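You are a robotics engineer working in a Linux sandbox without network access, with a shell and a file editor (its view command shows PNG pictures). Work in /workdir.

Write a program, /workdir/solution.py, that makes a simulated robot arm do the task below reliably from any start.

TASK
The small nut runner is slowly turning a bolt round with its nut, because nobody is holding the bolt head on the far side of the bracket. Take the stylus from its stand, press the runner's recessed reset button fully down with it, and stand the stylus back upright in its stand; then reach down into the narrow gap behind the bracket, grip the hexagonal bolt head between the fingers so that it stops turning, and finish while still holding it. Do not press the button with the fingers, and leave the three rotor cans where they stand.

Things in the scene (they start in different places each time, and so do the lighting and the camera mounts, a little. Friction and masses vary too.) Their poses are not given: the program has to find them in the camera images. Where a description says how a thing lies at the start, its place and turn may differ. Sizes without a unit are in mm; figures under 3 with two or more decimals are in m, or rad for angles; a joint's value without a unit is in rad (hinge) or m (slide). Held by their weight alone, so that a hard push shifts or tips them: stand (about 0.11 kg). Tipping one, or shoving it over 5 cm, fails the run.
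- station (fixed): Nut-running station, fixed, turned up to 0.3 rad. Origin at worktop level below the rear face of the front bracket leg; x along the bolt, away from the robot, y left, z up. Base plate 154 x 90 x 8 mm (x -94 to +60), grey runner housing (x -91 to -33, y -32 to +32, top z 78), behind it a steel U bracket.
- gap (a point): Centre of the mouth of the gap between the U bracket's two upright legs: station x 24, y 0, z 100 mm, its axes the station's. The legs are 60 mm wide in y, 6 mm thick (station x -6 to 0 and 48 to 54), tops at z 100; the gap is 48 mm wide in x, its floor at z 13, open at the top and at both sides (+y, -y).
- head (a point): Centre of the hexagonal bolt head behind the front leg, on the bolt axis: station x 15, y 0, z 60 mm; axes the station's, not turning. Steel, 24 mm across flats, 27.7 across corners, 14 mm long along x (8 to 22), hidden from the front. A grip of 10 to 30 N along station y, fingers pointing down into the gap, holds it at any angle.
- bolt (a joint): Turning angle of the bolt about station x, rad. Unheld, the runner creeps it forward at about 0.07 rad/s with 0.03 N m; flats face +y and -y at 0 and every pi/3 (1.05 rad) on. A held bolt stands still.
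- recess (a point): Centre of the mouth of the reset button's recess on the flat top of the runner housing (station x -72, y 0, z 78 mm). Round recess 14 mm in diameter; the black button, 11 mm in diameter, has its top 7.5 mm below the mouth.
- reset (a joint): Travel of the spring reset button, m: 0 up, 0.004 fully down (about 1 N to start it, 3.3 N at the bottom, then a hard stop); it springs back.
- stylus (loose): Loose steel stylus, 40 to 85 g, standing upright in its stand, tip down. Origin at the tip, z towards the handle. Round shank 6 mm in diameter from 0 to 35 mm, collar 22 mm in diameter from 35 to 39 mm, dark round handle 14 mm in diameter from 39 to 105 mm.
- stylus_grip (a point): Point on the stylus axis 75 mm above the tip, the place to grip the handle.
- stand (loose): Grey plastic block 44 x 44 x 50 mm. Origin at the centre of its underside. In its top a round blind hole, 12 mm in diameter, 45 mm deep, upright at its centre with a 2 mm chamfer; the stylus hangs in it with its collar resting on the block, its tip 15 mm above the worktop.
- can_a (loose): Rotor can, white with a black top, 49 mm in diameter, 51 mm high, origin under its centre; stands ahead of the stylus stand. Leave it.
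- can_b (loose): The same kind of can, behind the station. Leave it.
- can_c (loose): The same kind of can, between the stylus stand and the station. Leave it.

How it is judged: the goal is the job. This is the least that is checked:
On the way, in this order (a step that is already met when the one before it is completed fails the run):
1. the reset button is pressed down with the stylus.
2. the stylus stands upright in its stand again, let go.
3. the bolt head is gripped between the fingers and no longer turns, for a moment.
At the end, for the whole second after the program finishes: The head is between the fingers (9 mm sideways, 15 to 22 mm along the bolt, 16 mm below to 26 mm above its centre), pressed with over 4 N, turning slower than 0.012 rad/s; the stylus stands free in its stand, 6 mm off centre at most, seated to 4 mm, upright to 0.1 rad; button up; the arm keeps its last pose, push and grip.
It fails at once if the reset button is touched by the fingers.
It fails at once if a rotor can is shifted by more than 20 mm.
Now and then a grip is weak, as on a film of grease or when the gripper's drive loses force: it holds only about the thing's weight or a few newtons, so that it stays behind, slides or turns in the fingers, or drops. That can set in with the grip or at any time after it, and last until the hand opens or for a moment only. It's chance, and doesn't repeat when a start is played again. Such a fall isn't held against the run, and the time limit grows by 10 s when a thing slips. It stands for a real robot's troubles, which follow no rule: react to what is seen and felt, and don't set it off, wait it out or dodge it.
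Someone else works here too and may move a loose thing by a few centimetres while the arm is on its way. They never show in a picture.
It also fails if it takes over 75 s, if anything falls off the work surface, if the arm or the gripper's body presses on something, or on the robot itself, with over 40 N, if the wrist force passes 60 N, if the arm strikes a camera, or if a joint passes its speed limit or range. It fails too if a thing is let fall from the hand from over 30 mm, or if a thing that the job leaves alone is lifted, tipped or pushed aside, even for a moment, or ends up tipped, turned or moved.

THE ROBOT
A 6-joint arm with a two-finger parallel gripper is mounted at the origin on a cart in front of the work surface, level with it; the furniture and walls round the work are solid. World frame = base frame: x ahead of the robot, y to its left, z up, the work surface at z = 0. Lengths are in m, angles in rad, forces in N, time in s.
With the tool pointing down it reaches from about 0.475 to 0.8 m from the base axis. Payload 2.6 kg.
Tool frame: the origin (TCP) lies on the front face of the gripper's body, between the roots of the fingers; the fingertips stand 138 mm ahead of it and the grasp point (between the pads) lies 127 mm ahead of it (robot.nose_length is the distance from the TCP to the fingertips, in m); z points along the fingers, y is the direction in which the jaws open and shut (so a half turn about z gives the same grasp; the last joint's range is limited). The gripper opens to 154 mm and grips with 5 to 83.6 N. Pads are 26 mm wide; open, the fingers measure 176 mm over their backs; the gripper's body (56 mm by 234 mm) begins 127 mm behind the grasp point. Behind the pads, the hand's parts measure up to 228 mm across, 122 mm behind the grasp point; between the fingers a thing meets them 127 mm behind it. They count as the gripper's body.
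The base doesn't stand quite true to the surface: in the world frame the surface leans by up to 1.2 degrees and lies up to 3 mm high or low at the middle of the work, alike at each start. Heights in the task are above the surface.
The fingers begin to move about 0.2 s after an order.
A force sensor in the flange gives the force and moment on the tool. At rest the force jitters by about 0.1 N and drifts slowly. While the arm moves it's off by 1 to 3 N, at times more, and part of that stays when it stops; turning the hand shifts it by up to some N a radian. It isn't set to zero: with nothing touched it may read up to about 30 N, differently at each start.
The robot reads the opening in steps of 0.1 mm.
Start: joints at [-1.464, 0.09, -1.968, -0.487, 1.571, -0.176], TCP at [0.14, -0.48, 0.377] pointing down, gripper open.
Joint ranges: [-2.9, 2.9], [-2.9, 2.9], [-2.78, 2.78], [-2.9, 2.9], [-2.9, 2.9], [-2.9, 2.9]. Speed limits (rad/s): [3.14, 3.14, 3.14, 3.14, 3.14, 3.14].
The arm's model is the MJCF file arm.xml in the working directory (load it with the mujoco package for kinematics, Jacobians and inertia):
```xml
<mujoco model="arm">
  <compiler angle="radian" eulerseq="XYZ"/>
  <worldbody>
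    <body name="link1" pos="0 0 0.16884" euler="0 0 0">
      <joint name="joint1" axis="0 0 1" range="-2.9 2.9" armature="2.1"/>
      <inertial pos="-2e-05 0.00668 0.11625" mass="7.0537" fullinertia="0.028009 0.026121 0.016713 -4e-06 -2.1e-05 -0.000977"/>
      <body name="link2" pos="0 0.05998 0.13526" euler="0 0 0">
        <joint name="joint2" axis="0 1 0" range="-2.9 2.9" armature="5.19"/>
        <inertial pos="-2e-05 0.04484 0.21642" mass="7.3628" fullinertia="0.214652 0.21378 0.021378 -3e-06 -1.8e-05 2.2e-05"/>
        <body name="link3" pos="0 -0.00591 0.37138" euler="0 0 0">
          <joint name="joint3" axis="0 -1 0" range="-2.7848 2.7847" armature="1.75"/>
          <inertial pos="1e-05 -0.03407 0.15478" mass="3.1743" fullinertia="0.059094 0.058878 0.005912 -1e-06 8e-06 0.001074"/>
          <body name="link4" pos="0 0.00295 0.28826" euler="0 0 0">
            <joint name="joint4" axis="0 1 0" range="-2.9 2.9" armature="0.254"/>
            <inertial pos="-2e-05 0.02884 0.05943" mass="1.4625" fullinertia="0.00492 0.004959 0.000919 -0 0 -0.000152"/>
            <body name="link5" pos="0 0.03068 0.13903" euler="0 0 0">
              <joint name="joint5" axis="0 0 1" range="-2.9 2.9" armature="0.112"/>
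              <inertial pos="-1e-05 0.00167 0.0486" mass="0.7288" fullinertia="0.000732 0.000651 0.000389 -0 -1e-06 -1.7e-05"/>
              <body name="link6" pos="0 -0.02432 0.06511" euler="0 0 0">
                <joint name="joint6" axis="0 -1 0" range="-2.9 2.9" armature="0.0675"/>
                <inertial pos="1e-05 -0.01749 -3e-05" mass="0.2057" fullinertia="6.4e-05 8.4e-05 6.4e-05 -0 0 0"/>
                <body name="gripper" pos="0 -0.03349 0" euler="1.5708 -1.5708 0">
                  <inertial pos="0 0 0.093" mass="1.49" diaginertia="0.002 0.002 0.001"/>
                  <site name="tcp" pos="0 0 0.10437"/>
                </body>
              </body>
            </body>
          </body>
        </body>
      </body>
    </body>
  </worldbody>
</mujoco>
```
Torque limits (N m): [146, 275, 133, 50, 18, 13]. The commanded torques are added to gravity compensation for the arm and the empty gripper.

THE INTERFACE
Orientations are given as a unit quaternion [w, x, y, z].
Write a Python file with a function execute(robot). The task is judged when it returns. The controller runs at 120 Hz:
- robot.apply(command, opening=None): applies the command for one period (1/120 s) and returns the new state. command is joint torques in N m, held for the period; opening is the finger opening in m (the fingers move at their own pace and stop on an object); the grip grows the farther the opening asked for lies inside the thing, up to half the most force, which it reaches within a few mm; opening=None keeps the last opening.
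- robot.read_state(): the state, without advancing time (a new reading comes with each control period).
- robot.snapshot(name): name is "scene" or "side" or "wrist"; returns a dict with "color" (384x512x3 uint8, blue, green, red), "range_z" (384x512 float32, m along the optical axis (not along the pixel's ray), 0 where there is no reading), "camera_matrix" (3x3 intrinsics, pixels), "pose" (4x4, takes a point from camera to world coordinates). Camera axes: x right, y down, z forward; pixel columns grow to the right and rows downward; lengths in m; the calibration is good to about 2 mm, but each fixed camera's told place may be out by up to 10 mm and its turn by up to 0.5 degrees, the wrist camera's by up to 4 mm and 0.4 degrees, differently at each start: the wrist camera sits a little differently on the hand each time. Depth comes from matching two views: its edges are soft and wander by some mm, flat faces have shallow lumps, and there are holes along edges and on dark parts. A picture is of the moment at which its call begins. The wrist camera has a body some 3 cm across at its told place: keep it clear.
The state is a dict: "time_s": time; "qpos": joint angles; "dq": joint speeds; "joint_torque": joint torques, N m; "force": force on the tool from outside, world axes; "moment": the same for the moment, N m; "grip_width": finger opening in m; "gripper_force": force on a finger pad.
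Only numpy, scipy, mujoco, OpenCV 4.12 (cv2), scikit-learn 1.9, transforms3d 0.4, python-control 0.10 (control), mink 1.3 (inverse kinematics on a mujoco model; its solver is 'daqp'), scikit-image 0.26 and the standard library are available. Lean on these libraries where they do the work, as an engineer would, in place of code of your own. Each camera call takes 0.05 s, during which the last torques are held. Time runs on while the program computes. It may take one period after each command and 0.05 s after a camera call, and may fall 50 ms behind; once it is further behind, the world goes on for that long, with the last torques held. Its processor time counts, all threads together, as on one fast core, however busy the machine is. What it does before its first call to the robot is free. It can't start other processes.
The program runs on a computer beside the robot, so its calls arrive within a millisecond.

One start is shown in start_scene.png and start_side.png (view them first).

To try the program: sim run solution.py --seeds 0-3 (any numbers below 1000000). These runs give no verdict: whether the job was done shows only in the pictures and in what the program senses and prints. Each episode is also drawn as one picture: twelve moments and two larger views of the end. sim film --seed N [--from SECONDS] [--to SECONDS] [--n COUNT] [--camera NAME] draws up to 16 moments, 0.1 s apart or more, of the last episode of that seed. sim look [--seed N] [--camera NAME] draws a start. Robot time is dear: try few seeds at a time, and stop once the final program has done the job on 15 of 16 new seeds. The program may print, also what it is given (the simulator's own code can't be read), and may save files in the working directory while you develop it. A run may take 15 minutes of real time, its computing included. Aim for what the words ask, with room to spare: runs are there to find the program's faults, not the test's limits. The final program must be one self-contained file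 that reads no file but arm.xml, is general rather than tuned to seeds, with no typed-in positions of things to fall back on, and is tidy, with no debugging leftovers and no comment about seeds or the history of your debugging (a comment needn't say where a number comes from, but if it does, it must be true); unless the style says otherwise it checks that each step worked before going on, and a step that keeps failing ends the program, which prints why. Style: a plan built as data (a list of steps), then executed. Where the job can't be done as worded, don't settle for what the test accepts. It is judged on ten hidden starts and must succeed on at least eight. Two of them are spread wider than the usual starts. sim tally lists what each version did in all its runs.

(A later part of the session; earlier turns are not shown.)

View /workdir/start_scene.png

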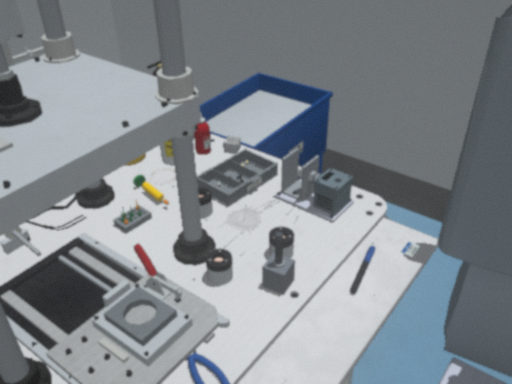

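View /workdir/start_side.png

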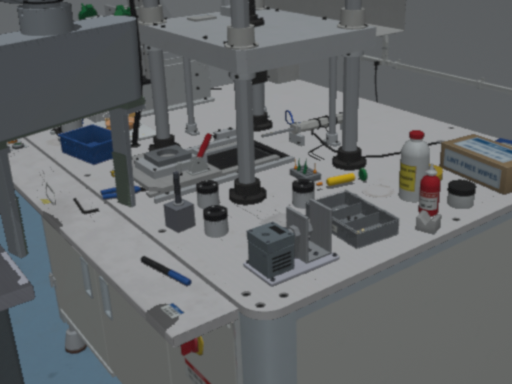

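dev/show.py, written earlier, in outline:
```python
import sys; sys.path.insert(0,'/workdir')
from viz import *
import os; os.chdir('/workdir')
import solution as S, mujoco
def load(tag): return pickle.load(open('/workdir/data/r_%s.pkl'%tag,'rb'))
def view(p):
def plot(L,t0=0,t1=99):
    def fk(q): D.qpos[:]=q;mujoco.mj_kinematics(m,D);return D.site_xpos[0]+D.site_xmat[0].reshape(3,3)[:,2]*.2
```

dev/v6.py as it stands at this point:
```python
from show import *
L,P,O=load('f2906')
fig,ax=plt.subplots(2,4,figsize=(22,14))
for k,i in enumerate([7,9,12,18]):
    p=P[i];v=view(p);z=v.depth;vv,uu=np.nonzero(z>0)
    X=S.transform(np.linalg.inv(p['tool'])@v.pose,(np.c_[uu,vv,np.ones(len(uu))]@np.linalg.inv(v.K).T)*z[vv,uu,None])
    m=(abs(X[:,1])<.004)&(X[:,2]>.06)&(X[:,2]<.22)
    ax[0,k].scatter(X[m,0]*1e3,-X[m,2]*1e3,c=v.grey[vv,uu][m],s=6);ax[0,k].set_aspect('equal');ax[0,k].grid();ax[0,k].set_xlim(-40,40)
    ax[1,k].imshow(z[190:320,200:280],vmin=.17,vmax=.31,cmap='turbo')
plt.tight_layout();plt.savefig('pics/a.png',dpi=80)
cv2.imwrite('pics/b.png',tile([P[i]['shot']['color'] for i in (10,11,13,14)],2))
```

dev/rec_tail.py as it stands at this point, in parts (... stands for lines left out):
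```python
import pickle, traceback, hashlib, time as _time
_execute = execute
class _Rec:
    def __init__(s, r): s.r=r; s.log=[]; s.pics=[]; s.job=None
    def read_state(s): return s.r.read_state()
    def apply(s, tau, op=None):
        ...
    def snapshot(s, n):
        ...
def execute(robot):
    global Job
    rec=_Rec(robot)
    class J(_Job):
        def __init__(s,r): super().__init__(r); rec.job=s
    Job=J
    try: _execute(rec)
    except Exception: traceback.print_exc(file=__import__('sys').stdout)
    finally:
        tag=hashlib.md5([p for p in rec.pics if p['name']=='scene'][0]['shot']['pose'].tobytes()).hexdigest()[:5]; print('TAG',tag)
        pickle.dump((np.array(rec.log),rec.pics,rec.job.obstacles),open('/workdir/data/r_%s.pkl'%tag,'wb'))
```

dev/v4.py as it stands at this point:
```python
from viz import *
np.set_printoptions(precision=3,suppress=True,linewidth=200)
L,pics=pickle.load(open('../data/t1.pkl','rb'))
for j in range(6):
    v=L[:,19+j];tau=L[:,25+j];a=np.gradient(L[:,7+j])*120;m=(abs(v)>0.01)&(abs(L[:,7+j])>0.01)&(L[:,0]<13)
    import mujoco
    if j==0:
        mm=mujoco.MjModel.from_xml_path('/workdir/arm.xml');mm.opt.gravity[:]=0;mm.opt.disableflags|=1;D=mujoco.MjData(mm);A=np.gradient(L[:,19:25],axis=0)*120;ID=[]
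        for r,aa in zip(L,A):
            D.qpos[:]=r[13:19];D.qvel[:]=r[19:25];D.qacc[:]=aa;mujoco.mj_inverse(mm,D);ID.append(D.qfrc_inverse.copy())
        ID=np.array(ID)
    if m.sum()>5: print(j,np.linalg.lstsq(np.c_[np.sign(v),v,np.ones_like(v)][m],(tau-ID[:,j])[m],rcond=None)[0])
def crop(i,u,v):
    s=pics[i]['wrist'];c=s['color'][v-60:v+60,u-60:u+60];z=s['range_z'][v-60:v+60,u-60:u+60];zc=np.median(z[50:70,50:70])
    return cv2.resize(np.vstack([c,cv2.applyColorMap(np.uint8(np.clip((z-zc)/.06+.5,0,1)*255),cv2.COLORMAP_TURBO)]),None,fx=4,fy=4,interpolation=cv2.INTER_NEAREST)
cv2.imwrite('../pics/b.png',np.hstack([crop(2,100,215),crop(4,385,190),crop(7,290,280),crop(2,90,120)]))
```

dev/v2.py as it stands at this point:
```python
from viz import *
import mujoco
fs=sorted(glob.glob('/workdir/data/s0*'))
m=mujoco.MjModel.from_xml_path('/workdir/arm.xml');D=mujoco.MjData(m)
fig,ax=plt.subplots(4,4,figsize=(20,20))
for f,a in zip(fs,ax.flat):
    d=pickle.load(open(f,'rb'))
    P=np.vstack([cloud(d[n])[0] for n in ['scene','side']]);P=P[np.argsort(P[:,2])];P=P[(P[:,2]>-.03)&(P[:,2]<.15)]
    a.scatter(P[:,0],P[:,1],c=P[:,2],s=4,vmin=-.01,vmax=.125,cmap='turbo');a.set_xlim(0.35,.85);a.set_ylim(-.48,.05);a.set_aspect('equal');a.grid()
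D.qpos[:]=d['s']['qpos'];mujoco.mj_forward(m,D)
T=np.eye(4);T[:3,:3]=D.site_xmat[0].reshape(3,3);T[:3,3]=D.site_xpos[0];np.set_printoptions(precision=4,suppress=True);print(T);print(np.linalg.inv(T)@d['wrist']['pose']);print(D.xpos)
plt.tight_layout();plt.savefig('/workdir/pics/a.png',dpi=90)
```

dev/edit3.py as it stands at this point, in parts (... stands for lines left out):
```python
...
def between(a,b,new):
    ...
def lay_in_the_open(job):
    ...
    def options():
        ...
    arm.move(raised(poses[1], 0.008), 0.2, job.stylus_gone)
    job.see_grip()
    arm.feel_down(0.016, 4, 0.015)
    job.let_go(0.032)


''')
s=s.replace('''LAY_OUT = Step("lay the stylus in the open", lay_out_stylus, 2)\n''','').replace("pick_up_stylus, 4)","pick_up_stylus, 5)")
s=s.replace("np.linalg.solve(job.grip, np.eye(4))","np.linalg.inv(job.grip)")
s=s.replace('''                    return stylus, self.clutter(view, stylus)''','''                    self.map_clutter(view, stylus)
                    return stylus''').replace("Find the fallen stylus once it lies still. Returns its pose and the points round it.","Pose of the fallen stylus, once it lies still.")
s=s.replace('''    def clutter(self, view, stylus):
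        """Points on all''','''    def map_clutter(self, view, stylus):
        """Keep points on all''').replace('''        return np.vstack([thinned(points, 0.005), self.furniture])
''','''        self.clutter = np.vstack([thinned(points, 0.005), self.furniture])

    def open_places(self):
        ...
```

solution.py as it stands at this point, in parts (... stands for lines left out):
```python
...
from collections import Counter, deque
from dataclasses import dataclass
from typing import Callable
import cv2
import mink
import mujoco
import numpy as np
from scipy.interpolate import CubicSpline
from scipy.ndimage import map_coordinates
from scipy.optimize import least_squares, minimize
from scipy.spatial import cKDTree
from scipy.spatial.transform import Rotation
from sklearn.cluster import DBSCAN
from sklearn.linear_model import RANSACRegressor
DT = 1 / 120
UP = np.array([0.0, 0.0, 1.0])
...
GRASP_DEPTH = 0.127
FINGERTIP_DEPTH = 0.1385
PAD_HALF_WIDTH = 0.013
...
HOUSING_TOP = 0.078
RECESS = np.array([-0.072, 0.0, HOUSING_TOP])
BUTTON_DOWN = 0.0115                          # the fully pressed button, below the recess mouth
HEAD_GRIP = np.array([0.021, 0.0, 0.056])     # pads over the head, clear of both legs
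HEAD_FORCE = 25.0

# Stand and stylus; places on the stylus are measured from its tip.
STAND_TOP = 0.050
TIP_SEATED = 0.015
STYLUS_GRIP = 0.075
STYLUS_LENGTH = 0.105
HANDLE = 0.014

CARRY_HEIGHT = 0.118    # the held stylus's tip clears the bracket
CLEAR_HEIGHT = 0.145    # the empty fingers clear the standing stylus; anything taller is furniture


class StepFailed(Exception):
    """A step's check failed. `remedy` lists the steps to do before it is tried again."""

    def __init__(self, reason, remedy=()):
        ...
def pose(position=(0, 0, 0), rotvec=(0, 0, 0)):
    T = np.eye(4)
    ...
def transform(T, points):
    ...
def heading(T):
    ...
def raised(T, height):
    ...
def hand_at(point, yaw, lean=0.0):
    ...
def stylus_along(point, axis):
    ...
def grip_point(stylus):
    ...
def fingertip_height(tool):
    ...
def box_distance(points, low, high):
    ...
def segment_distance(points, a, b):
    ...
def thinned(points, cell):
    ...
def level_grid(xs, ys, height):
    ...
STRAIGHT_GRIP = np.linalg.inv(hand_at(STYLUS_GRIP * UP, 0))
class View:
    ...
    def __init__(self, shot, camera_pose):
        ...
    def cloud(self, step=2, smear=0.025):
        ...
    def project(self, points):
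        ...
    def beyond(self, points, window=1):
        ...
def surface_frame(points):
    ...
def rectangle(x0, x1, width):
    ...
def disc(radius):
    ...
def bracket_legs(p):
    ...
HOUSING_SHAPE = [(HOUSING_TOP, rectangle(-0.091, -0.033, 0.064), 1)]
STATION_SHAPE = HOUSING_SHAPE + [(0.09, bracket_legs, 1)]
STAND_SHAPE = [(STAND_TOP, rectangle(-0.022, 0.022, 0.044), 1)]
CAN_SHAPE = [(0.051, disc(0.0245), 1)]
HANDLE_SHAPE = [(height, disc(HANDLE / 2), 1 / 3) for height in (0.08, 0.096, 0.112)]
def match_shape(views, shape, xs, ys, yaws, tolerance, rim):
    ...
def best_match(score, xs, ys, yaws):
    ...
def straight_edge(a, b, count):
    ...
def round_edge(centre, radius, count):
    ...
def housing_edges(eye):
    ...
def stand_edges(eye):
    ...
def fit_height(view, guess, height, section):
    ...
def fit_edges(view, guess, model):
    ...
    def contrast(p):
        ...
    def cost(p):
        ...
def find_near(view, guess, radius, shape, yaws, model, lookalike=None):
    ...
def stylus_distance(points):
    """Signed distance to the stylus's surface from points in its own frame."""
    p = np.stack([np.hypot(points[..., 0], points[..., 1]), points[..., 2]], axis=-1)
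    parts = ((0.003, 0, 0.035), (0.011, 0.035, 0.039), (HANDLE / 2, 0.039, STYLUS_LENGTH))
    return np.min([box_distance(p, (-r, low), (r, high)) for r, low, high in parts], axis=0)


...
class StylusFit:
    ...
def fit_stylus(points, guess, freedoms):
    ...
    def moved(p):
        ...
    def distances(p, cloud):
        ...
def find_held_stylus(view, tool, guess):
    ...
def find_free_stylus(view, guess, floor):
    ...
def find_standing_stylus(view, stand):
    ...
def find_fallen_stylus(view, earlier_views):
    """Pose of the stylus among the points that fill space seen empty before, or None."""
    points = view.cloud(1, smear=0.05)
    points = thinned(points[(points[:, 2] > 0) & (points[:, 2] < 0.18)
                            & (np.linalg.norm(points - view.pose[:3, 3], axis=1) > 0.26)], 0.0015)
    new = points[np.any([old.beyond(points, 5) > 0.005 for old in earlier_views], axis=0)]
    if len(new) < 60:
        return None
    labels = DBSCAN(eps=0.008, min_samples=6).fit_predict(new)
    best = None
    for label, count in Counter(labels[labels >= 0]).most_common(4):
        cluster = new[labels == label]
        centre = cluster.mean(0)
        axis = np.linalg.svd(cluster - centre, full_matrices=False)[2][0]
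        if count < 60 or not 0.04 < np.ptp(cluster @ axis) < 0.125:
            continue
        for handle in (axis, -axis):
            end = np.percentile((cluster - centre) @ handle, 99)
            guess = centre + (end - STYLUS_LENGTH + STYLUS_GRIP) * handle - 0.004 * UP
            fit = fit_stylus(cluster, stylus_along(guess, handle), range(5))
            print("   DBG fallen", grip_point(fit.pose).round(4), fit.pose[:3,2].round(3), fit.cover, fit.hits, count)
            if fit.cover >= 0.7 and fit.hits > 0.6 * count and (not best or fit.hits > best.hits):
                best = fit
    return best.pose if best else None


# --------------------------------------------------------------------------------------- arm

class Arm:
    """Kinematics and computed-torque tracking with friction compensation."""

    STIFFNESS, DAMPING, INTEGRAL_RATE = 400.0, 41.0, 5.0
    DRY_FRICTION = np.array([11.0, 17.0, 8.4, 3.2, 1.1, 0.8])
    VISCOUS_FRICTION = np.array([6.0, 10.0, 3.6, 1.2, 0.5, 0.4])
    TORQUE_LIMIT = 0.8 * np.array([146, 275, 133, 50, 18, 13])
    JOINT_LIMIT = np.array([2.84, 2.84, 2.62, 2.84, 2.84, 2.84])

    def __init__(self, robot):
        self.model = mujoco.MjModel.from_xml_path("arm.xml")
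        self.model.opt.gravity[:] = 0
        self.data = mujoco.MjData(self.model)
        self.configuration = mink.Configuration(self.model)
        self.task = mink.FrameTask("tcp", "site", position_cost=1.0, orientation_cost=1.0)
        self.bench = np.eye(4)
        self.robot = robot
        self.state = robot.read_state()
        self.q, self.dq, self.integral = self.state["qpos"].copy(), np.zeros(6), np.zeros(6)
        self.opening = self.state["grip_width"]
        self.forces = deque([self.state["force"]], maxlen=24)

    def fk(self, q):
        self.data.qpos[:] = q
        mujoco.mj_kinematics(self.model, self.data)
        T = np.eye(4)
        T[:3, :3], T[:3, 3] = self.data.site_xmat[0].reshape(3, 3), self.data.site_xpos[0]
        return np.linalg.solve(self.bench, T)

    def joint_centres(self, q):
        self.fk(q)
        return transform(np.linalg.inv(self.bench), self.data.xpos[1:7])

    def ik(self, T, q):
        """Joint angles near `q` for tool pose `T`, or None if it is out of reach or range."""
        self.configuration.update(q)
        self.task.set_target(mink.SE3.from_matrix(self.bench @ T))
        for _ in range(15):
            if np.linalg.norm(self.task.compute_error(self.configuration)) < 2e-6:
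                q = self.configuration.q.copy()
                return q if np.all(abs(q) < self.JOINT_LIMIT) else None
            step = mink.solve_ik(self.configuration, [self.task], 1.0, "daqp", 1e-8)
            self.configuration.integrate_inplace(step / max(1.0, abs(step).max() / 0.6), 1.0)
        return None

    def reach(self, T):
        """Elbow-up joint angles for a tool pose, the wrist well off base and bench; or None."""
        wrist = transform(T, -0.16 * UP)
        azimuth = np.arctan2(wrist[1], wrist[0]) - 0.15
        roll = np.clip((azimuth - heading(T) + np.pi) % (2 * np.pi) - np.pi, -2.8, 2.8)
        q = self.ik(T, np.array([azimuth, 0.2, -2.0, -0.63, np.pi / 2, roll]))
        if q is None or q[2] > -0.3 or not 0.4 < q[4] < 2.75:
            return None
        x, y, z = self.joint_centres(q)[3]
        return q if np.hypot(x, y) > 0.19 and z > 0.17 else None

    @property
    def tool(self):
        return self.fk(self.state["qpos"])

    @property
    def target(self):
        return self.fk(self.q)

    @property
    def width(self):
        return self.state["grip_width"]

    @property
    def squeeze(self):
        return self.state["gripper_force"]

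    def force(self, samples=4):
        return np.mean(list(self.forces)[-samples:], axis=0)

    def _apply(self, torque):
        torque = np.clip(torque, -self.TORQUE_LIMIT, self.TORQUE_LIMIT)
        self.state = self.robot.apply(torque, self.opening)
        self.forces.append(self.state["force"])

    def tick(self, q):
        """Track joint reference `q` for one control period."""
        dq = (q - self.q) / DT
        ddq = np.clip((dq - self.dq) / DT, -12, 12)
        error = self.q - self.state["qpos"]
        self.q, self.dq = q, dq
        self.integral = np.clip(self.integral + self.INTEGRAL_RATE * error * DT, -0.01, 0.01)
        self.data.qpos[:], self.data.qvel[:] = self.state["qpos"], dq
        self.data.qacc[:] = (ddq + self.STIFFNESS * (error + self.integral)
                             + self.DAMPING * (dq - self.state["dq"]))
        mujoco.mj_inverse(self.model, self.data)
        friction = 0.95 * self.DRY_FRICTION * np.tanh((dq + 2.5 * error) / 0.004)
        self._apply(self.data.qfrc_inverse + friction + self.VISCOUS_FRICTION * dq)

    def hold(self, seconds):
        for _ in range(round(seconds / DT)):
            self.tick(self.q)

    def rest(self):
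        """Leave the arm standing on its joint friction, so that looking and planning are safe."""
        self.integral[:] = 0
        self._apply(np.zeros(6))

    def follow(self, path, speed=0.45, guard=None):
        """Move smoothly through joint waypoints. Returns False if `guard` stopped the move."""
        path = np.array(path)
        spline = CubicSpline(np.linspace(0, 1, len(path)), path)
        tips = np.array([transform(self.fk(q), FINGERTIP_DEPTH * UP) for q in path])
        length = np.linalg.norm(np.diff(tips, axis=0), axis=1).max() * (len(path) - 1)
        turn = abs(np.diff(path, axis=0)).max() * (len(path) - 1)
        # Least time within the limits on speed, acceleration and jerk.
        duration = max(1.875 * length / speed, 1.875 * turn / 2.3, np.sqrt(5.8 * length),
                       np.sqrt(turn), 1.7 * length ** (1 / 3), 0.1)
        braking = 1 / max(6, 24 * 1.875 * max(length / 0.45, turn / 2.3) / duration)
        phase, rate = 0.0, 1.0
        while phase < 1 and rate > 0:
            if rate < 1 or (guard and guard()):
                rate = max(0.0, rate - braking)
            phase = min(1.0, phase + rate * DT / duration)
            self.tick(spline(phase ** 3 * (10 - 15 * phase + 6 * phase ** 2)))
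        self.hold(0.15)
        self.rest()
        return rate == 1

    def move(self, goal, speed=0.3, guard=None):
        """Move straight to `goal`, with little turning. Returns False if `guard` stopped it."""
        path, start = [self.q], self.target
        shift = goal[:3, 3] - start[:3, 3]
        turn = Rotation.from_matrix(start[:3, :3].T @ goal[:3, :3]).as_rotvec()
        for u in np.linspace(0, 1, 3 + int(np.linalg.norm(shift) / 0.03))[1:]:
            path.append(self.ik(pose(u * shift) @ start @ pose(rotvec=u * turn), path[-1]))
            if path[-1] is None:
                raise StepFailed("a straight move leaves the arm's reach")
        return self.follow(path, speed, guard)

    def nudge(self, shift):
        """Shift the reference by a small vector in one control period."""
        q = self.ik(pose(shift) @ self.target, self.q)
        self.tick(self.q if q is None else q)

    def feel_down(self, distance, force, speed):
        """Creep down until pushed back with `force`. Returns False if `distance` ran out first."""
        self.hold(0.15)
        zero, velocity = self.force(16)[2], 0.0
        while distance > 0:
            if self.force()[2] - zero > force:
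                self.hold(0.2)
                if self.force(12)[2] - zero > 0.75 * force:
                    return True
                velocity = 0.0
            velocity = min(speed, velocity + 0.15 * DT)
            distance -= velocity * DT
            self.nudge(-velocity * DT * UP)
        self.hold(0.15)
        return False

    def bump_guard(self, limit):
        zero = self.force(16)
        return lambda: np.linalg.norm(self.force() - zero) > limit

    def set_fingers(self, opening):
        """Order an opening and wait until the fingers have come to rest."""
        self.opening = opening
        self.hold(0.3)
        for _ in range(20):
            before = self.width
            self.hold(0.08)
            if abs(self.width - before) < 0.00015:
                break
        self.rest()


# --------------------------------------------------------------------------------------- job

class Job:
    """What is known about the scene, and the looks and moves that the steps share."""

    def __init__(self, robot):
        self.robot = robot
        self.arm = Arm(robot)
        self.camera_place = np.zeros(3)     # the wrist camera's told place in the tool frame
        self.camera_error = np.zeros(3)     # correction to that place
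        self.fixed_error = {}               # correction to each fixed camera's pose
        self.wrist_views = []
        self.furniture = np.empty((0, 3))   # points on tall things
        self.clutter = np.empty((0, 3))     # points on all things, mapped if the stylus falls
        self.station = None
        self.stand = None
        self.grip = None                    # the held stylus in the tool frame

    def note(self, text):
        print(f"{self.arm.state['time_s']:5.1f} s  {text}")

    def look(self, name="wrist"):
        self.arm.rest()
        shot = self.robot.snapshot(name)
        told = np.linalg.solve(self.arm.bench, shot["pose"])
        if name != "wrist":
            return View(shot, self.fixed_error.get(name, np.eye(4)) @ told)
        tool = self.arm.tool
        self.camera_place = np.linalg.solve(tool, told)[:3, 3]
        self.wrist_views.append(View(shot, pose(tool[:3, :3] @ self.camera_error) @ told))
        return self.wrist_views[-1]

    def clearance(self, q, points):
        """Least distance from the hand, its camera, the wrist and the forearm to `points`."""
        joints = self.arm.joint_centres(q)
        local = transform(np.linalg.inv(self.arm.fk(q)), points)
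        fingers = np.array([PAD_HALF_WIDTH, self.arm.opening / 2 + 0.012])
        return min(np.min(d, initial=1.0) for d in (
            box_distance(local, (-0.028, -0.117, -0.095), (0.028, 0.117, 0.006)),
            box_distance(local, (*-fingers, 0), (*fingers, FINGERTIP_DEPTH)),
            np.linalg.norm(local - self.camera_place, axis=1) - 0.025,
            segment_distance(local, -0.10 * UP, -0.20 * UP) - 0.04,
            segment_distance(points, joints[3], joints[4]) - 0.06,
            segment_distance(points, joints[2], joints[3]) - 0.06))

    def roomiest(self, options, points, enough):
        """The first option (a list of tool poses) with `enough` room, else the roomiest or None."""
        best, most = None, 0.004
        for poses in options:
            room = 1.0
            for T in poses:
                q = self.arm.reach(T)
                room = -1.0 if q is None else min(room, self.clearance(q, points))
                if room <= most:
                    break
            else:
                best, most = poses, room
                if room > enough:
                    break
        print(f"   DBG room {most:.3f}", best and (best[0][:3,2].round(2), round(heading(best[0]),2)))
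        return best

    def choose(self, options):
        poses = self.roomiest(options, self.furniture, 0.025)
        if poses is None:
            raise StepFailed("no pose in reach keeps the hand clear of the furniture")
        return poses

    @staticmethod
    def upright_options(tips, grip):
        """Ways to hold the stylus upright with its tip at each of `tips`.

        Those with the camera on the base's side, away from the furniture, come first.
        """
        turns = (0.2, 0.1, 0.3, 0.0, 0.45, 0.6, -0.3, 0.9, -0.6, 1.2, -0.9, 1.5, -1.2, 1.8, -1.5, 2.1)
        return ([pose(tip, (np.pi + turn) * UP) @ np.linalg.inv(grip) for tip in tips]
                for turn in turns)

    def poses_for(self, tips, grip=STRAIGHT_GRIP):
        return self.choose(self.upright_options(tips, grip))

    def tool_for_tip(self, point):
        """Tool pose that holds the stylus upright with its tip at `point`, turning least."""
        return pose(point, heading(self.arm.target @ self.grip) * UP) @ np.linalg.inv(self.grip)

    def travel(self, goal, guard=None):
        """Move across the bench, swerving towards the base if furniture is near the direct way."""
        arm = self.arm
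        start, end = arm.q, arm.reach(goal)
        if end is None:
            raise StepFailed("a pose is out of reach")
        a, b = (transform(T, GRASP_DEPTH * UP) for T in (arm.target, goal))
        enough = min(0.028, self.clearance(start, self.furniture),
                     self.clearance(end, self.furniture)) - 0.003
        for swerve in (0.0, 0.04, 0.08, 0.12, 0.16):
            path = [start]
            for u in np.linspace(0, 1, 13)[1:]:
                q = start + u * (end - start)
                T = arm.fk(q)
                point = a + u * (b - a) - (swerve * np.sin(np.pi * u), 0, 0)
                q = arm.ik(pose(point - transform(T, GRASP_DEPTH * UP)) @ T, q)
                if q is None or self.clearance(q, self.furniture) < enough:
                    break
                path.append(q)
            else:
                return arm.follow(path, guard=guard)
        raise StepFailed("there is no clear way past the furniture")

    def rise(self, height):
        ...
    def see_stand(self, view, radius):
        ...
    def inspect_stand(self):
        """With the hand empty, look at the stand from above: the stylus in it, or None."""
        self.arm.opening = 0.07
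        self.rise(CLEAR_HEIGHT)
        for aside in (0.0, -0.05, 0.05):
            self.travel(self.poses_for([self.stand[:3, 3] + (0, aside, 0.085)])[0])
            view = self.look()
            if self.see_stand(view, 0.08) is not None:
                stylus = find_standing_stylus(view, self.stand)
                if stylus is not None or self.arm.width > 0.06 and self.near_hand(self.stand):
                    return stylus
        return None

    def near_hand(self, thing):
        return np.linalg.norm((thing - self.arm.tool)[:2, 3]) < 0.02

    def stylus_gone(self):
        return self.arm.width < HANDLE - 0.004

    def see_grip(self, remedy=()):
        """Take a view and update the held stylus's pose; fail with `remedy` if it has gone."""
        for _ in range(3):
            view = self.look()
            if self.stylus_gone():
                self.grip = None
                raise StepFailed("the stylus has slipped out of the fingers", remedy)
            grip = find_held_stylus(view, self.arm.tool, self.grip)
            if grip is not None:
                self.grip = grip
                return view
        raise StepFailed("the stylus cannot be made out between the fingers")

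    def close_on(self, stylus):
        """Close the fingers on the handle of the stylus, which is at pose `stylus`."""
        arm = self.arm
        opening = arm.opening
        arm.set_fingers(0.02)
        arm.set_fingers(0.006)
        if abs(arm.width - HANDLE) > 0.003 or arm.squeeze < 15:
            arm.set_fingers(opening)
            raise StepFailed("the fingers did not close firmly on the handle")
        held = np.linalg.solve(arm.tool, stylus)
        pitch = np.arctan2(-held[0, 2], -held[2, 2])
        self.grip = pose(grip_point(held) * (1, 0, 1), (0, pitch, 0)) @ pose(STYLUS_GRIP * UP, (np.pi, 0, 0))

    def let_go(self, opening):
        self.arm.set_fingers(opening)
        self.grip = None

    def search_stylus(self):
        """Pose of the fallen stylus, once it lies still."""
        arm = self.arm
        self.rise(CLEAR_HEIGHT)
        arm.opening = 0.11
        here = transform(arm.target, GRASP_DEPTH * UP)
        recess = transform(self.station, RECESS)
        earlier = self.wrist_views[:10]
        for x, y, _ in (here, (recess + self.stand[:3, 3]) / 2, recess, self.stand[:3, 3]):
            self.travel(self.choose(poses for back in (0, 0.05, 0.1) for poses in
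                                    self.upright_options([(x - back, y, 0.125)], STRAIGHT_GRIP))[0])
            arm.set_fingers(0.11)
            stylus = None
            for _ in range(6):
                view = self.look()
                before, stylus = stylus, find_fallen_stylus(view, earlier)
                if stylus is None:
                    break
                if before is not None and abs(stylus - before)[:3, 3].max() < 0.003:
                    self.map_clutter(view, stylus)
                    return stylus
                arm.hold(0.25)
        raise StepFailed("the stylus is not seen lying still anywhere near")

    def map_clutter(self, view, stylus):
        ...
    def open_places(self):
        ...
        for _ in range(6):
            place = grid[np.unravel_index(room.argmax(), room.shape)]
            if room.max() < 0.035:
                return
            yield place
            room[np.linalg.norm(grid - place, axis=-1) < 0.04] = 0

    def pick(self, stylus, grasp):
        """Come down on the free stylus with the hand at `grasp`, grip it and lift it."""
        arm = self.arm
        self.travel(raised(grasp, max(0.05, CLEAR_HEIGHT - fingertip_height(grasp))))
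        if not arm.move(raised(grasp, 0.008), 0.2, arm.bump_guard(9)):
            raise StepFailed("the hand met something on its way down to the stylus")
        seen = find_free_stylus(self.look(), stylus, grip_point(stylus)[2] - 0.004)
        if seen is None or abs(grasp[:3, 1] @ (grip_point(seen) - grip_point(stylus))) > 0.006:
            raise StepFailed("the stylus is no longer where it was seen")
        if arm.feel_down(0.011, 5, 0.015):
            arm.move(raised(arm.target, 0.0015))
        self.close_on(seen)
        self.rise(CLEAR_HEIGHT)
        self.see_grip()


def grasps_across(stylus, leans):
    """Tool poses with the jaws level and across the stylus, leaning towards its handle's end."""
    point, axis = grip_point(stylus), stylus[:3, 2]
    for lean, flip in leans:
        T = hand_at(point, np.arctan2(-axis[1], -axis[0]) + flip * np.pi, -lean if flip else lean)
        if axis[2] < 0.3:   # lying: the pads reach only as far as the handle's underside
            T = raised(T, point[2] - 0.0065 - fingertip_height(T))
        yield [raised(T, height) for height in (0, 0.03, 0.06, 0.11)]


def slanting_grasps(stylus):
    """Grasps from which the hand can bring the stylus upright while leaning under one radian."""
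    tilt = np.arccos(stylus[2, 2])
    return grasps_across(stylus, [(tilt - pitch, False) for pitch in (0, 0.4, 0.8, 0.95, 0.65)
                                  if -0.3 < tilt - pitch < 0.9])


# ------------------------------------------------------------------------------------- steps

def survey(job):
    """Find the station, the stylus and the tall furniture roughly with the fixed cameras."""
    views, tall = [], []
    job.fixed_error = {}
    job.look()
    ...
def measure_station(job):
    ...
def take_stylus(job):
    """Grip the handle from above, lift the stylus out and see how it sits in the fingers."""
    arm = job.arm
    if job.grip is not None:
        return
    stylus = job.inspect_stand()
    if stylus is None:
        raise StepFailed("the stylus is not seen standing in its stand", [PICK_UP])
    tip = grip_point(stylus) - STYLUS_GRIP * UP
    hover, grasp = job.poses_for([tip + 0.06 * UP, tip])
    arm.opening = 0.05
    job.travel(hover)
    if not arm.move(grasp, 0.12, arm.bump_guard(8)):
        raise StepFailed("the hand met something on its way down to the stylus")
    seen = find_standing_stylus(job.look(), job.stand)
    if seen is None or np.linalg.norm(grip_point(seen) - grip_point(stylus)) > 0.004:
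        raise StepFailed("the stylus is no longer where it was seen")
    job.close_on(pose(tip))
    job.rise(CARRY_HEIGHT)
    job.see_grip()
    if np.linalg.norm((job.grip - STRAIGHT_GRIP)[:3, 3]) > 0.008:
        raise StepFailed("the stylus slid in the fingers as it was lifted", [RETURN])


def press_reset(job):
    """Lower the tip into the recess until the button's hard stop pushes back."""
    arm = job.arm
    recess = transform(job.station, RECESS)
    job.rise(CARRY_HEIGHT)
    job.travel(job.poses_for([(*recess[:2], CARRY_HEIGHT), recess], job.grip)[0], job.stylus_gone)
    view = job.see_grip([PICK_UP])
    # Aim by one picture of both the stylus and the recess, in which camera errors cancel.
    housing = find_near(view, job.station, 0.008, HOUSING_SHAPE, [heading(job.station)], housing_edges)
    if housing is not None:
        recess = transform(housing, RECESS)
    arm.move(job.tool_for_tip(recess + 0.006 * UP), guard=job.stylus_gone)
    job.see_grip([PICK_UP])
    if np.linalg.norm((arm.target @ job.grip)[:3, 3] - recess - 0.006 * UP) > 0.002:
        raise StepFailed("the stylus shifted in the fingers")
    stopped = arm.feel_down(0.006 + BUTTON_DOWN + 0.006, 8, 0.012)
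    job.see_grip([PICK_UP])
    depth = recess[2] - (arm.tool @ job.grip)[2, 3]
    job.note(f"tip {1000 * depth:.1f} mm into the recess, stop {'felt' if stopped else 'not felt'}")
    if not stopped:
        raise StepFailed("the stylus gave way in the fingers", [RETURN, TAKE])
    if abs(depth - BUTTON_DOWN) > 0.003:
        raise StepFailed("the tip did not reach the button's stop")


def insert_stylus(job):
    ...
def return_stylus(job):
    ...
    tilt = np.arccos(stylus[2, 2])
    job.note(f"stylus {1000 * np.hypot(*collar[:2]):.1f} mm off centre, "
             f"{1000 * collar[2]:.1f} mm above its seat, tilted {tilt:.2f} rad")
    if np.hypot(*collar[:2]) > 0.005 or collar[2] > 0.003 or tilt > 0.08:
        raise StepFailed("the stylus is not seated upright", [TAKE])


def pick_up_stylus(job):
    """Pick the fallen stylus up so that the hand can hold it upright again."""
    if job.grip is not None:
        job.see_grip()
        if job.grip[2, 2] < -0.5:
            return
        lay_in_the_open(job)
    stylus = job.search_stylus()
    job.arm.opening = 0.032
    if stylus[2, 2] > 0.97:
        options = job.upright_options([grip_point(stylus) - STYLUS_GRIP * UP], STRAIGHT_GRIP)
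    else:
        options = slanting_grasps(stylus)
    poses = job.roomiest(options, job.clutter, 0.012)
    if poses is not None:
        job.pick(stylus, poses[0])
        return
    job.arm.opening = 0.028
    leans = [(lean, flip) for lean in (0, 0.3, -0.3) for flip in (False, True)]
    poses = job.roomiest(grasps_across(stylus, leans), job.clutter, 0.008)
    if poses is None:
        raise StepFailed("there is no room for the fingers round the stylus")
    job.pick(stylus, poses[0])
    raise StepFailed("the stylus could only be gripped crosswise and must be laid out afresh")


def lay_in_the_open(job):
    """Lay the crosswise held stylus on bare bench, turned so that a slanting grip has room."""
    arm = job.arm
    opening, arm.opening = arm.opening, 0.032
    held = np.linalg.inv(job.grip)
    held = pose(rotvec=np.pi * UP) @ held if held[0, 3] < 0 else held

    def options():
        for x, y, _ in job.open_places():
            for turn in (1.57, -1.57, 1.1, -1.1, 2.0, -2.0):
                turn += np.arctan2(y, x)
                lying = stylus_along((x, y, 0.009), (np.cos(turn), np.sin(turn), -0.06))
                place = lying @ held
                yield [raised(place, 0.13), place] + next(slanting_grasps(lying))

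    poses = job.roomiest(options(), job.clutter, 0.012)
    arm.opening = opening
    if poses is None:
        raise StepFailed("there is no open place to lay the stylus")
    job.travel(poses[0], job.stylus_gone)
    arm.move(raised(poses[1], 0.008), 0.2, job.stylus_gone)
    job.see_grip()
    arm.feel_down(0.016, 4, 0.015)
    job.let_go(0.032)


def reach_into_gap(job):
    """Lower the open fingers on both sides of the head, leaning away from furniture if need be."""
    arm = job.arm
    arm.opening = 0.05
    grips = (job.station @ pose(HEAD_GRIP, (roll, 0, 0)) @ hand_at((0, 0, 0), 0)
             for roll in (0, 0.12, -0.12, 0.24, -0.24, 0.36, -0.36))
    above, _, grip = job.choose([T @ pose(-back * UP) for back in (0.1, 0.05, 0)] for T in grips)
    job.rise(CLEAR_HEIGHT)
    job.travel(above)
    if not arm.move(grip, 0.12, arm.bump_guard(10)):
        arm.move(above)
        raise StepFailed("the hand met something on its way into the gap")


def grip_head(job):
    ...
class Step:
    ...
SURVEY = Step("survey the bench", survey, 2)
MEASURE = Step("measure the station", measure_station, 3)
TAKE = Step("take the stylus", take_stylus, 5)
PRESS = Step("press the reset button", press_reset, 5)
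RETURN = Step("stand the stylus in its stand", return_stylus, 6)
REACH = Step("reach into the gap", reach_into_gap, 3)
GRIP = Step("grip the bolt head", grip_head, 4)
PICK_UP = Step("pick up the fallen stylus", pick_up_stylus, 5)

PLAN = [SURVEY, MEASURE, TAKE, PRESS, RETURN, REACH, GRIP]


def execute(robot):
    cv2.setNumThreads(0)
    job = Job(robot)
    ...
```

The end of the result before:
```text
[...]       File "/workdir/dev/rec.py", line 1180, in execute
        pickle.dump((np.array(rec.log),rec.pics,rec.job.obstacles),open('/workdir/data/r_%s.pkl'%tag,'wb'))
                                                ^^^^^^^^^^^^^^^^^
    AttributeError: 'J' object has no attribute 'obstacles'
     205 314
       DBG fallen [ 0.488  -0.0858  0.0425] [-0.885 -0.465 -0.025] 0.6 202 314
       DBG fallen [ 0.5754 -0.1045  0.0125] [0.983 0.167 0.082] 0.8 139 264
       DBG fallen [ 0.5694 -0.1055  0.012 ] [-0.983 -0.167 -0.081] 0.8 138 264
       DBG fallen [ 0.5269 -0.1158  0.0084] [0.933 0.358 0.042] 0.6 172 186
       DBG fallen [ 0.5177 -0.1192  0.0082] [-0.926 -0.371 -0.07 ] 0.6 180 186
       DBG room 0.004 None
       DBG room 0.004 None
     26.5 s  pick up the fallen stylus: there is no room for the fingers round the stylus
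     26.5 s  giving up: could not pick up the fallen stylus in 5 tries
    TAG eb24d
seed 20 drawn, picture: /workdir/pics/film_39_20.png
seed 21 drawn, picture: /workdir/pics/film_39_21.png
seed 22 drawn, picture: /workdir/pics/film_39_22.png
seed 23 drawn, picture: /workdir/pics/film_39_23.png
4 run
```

```bash
cd /workdir; sed -i 's/rec.job.obstacles/(rec.job.furniture,rec.job.clutter)/' dev/rec_tail.py; rm data/r_fd7ad* data/r_c2b19* data/r_2a6af* data/r_eb24d* 2>/dev/null; python - <<'E'
import cv2,numpy as np
I=[cv2.imread('pics/film_39_%d.png'%i) for i in (20,23,21,22)]
cv2.imwrite('pics/b.png',np.vstack([np.hstack([I[0][675:,:600],I[1][675:,:600]]),I[3][:675]]))
E
```

View /workdir/pics/b.png

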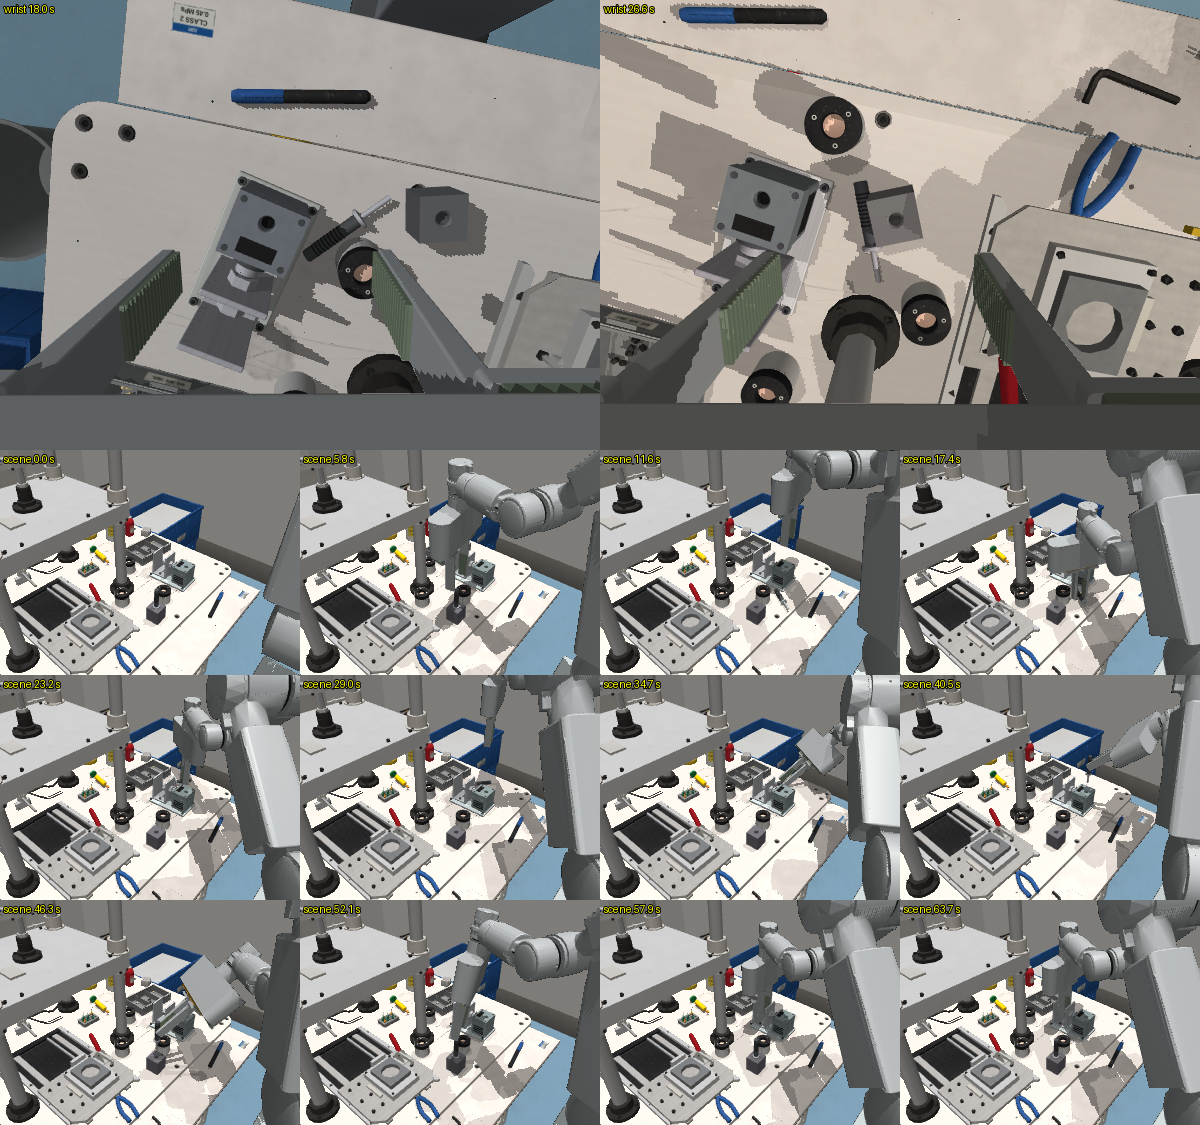

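```bash
cd /workdir/dev; cat > v10.py <<'E'
from show import *
L,pics=pickle.load(open('data/t1.pkl','rb'));m=mujoco.MjModel.from_xml_path('/workdir/arm.xml');D=mujoco.MjData(m)
fig,ax=plt.subplots(1,3,figsize=(22,11))
for d in pics[5:8]:
    D.qpos[:]=d['s']['qpos'];mujoco.mj_forward(m,D);T=np.eye(4);T[:3,:3]=D.site_xmat[0].reshape(3,3);T[:3,3]=D.site_xpos[0]
    for n,c in(('scene','r'),('side','b')):
        X=S.transform(np.linalg.inv(T),S.View(d[n],d[n]['pose']).cloud(1,.015));X=X[(X[:,0]>-.06)&(X[:,0]<.3)&(abs(X[:,1])<.13)&(X[:,2]<.145)&(X[:,2]>-.3)]
        ax[0].scatter(X[:,0],-X[:,2],s=1,c=c);Y=X[X[:,0]<.05];ax[1].scatter(Y[:,1],-Y[:,2],s=1,c=c)
L,P,O=load('c1b71');j=None
X=np.vstack([view({**p,'fixed':P[-1]['fixed'],'bench':P[-1]['bench']}).cloud() for p in P[1:3]]);X=X[(X[:,2]>.145)&(X[:,0]>.5)&(X[:,0]<.75)&(abs(X[:,1]+.05)<.15)];ax[2].scatter(X[:,0],X[:,1],c=X[:,2],s=4,cmap='turbo')
for a in ax:a.set_aspect('equal');a.grid()
plt.tight_layout();plt.savefig('pics/a.png',dpi=80)
E
python v10.py
```

View /workdir/pics/a.png

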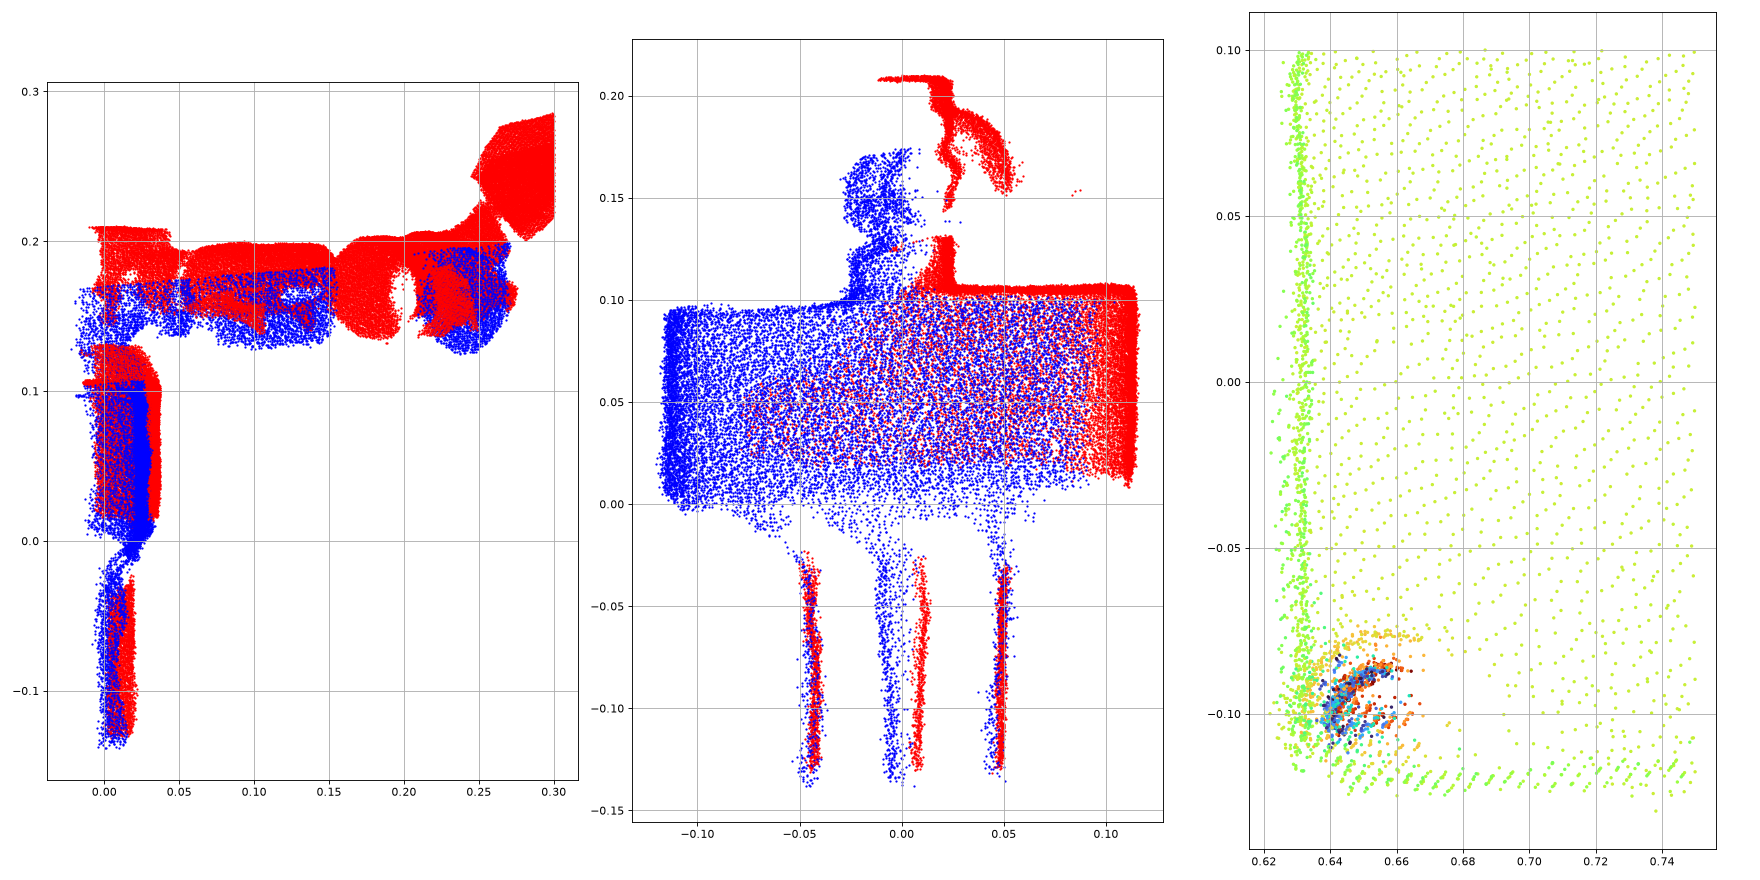

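```bash
cd /workdir; cat > dev/edit4.py <<'E'
s=open('solution.py').read()
def between(a,b,new):
    global s
    i=s.index(a);j=s.index(b,i) if b else len(s);s=s[:i]+new+s[j:]
def rep(a,b):
    global s
    assert a in s,a
    s=s.replace(a,b)
rep("(-0.028, -0.117, -0.095)","(-0.028, -0.117, -0.105)");rep("-0.20 * UP) - 0.04","-0.20 * UP) - 0.032");rep("joints[4]) - 0.06","joints[4]) - 0.05")
rep("HANDLE = 0.014\n","HANDLE = 0.014\nSHANK = 0.006\n")
rep("parts = ((0.003, 0, 0.035)","parts = ((SHANK / 2, 0, 0.035)")
rep('''    new = points[np.any(''','''    new = points[np.any(''')
between("            fit = fit_stylus(cluster,","    return best.pose if best",'''            fit = fit_stylus(cluster, stylus_along(guess, handle), range(5))
            print("   DBG fallen", grip_point(fit.pose).round(4), fit.pose[:3,2].round(3), fit.cover, fit.hits, count)
            if fit.cover >= 0.8 and fit.hits > max(0.6 * count, 300, best.hits if best else 0):
                best = fit
''')
rep("if count < 60 or not 0.04","if not 0.04");rep("if len(new) < 60:","if len(new) < 300:");rep("DBSCAN(eps=0.008","DBSCAN(eps=0.01")
between("    def choose(","    @staticmethod",'''    def choose(self, options):
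        poses = self.roomiest(options, self.furniture, 0.02)
        if poses is None:
            raise StepFailed("no pose in reach keeps the hand clear of the furniture")
        return poses

''')
between("    def poses_for(","    def tool_for_tip",'''    def poses_for(self, tips, grip=None):
        """Tool poses for the upright stylus at `tips`. With no `grip` yet, the hand may lean."""
        grips = [grip] if grip is not None else [
            np.linalg.inv(hand_at(STYLUS_GRIP * UP, 0, -lean)) for lean in (0, 0.2, 0.4)]
        return self.choose(poses for grip in grips for poses in self.upright_options(tips, grip))

''')
rep("enough = min(0.028,","enough = min(0.023,")
between("            if self.see_stand(view, 0.08) is not None:","    def see_grip",'''            moved = self.see_stand(view, 0.08)
            if moved is not None:
                stylus = find_standing_stylus(view, self.stand)
                if stylus is not None or moved < 0.01:
                    return stylus
        return None

    def stylus_gone(self):
        return self.arm.width < SHANK / 2

''')
between("    def close_on","    def let_go",'''    def close_on(self, stylus):
        """Close the fingers on the stylus, which is at pose `stylus`."""
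        arm = self.arm
        held = np.linalg.solve(arm.tool, stylus)
        along = transform(np.linalg.inv(held), GRASP_DEPTH * UP)[2]
        opening, diameter = arm.opening, HANDLE if along > 0.035 else SHANK
        arm.set_fingers(diameter + 0.006)
        arm.set_fingers(0.0)
        if abs(arm.width - diameter) > 0.003 or arm.squeeze < 15:
            arm.set_fingers(opening)
            raise StepFailed("the fingers did not close firmly on the stylus")
        pitch = np.arctan2(-held[0, 2], -held[2, 2])
        self.grip = pose(held[:3, 3] * (1, 0, 1), (0, pitch, 0)) @ pose(rotvec=(np.pi, 0, 0))

''')
rep('''            self.travel(self.choose(poses for back in (0, 0.05, 0.1) for poses in
                                    self.upright_options([(x - back, y, 0.125)], STRAIGHT_GRIP))[0])
''','''            self.travel(self.poses_for([(x, y, 0.125)])[0])
''')
rep('''        self.rise(CLEAR_HEIGHT)
        arm.opening = 0.11
''','''        self.rise(CLEAR_HEIGHT)
        self.grip, arm.opening = None, 0.11
''')
between("        seen = find_free_stylus(self.look()","# ------------------------------------------------------------------------------------- steps",'''        seen = find_free_stylus(self.look(), stylus, grip_point(stylus)[2] - 0.004)
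        aim = transform(np.linalg.solve(stylus, grasp), GRASP_DEPTH * UP)[2] * UP
        if seen is None or abs(grasp[:3, 1] @ (transform(seen, aim) - transform(stylus, aim))) > 0.005:
            raise StepFailed("the stylus is no longer where it was seen")
        if arm.feel_down(0.011, 5, 0.015):
            arm.move(raised(arm.target, 0.0015))
        self.close_on(seen)
        self.rise(CLEAR_HEIGHT)


def grasp_across(stylus, along, lean, flip=False):
    """Tool poses down to a grasp with the jaws level and across the stylus, `along` from its tip.

    The hand leans towards the handle's end by `lean`; `flip` puts the camera on that side too.
    """
    point, axis = transform(stylus, along * UP), stylus[:3, 2]
    T = hand_at(point, np.arctan2(-axis[1], -axis[0]) + flip * np.pi, -lean if flip else lean)
    if axis[2] < 0.3:   # lying: the pads reach only as far down as the handle's underside
        T = raised(T, point[2] - 0.0065 - fingertip_height(T))
    return [raised(T, height) for height in (0, 0.03, 0.06, 0.11)]


def slanting_grasps(stylus):
    """Grasps from which the hand can bring the stylus upright while leaning under one radian."""
    tilt = np.arccos(stylus[2, 2])
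    return (grasp_across(stylus, along, tilt - pitch) for along in (STYLUS_GRIP, 0.09)
            for pitch in (0, 0.4, 0.8, 0.95, 0.65) if -0.3 < tilt - pitch < 0.9)


''')
rep('''    job.rise(CARRY_HEIGHT)
    job.see_grip()
    if np.linalg.norm((job.grip - STRAIGHT_GRIP)[:3, 3]) > 0.008:''','''    gripped = job.grip
    job.rise(CARRY_HEIGHT)
    job.see_grip()
    if np.linalg.norm((job.grip - gripped)[:3, 3]) > 0.008:''')
between("def pick_up_stylus","def reach_into_gap",'''def pick_up_stylus(job):
    """Pick the fallen stylus up at a slant, so that the hand can hold it upright again."""
    if job.grip is None or job.stylus_gone():
        stylus = job.search_stylus()
        job.arm.opening = 0.03
        if stylus[2, 2] > 0.97:
            options = job.upright_options([grip_point(stylus) - STYLUS_GRIP * UP], STRAIGHT_GRIP)
        else:
            options = slanting_grasps(stylus)
        poses = job.roomiest(options, job.clutter, 0.012)
        if poses is None:
            raise StepFailed("there is no room for a slanting grip on the stylus", [LAY_OUT])
        job.pick(stylus, poses[0])
    job.see_grip()


def lay_out_stylus(job):
    """Lift the stylus crosswise and lay it on bare bench, turned for a slanting grip."""
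    arm = job.arm
    if job.grip is None or job.stylus_gone():
        stylus = job.search_stylus()
        arm.opening = 0.024
        options = (grasp_across(stylus, along, lean, flip) for lean in (0, 0.35, -0.35)
                   for along in (STYLUS_GRIP, 0.057, 0.095, 0.015) for flip in (False, True))
        poses = job.roomiest(options, job.clutter, 0.008)
        if poses is None:
            raise StepFailed("there is no room for the fingers round the stylus")
        job.pick(stylus, poses[0])
    tool = np.linalg.inv(job.grip)
    if tool[0, 3] < 0:
        tool = pose(rotvec=np.pi * UP) @ tool

    def layouts():
        for x, y, _ in job.open_places():
            for turn in np.arctan2(y, x) + np.array([1.57, -1.57, 1.1, -1.1, 2.0, -2.0]):
                lying = stylus_along((x, y, 0.009), (np.cos(turn), np.sin(turn), -0.06))
                if job.lies_clear(lying):
                    yield [raised(lying @ tool, CLEAR_HEIGHT), lying @ tool, *next(slanting_grasps(lying))]

    poses = job.roomiest(layouts(), job.clutter, 0.02)
    if poses is None:
        raise StepFailed("there is no open place to lay the stylus")
    if not (job.travel(poses[0], job.stylus_gone)
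            and arm.move(raised(poses[1], 0.008), 0.25, job.stylus_gone)):
        raise StepFailed("the stylus has slipped out of the fingers")
    arm.feel_down(0.014, 4, 0.015)
    job.let_go(0.03)


''')
rep('''    def pick(self''','''    def lies_clear(self, stylus):
        return stylus_distance(transform(np.linalg.inv(stylus), self.clutter)).min() > 0.015

    def pick(self''')
rep('''pick_up_stylus, 5)
''','''pick_up_stylus, 4)
LAY_OUT = Step("lay the stylus in the open", lay_out_stylus, 3)
''')
open('solution.py','w').write(s)
E
python dev/edit4.py; cd dev; cat > v11.py <<'E'
from show import *
import io,contextlib,collections,time
L,P,O=load('c1b71')
class R:
    def read_state(s): return P[0]['state']
rng=np.random.default_rng(1);res=collections.Counter();rooms=[]
for k in range(150):
    job=S.Job(R());job.furniture=O;job.camera_place=np.array([.08,.013,-.084]);arm=job.arm;arm.bench=P[-1]['bench'];mins=[]
    def follow(path,speed=0,guard=None):
        mins.append(min(job.clearance(q,job.furniture) for q in path));assert abs(np.diff(path,axis=0)).max()<.6;arm.q=path[-1];return True
    arm.follow=follow
    job.station=S.pose((rng.uniform(.51,.625),rng.uniform(-.44,-.19),0),(0,0,rng.uniform(-.33,.33)));st=np.array([rng.uniform(.41,.59),rng.uniform(-.18,-.01),0]);U=S.UP;t=time.time()
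    try:
      with contextlib.redirect_stdout(io.StringIO()):
        w='measure';arm.opening=.11;spot=S.transform(job.station,S.RECESS)+.085*U
        job.travel(job.choose([S.hand_at(spot,y)] for y in (0,-.3,-.6))[0]);job.travel(job.poses_for([spot-.075*U])[0])
        w='take';arm.opening=.07;job.travel(job.poses_for([st+.085*U])[0]);h,g=job.poses_for([st+.075*U,st+.015*U]);job.travel(h);arm.move(g);job.grip=np.linalg.solve(g,S.pose(st+.015*U,S.heading(g)*U));arm.opening=0;job.rise(S.CARRY_HEIGHT)
        w='press';r=S.transform(job.station,S.RECESS);job.travel(job.poses_for([(*r[:2],.118),r],job.grip)[0]);arm.move(job.tool_for_tip(r));job.rise(.118)
        w='return';job.travel(job.poses_for([st+.118*U,st+.018*U],job.grip)[0]);arm.move(job.tool_for_tip(st+.015*U));job.grip=None;job.rise(.145);job.travel(job.poses_for([st+.085*U])[0])
        w='gap';arm.forces=[np.zeros(3)];S.reach_into_gap(job)
      res['ok']+=1;rooms.append(min(mins))
      if min(mins)<.012: print('tight',np.round(mins,3).min(),np.argmin(mins),st,job.station[:2,3])
    except S.StepFailed as e: res[w]+=1;print(w,e,st.round(3),job.station[:2,3].round(3),round(S.heading(job.station),2))
print(res,np.percentile(rooms,[0,5,25]),time.time()-t)
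E
python v11.py
```

```text
gap there is no clear way past the furniture [ 0.555 -0.039  0.   ] [ 0.605 -0.254] -0.25
gap there is no clear way past the furniture [ 0.418 -0.039  0.   ] [ 0.619 -0.198] 0.32
Counter({'ok': 148, 'gap': 2}) [0.0148209  0.02109128 0.02496585] 0.39585113525390625
```

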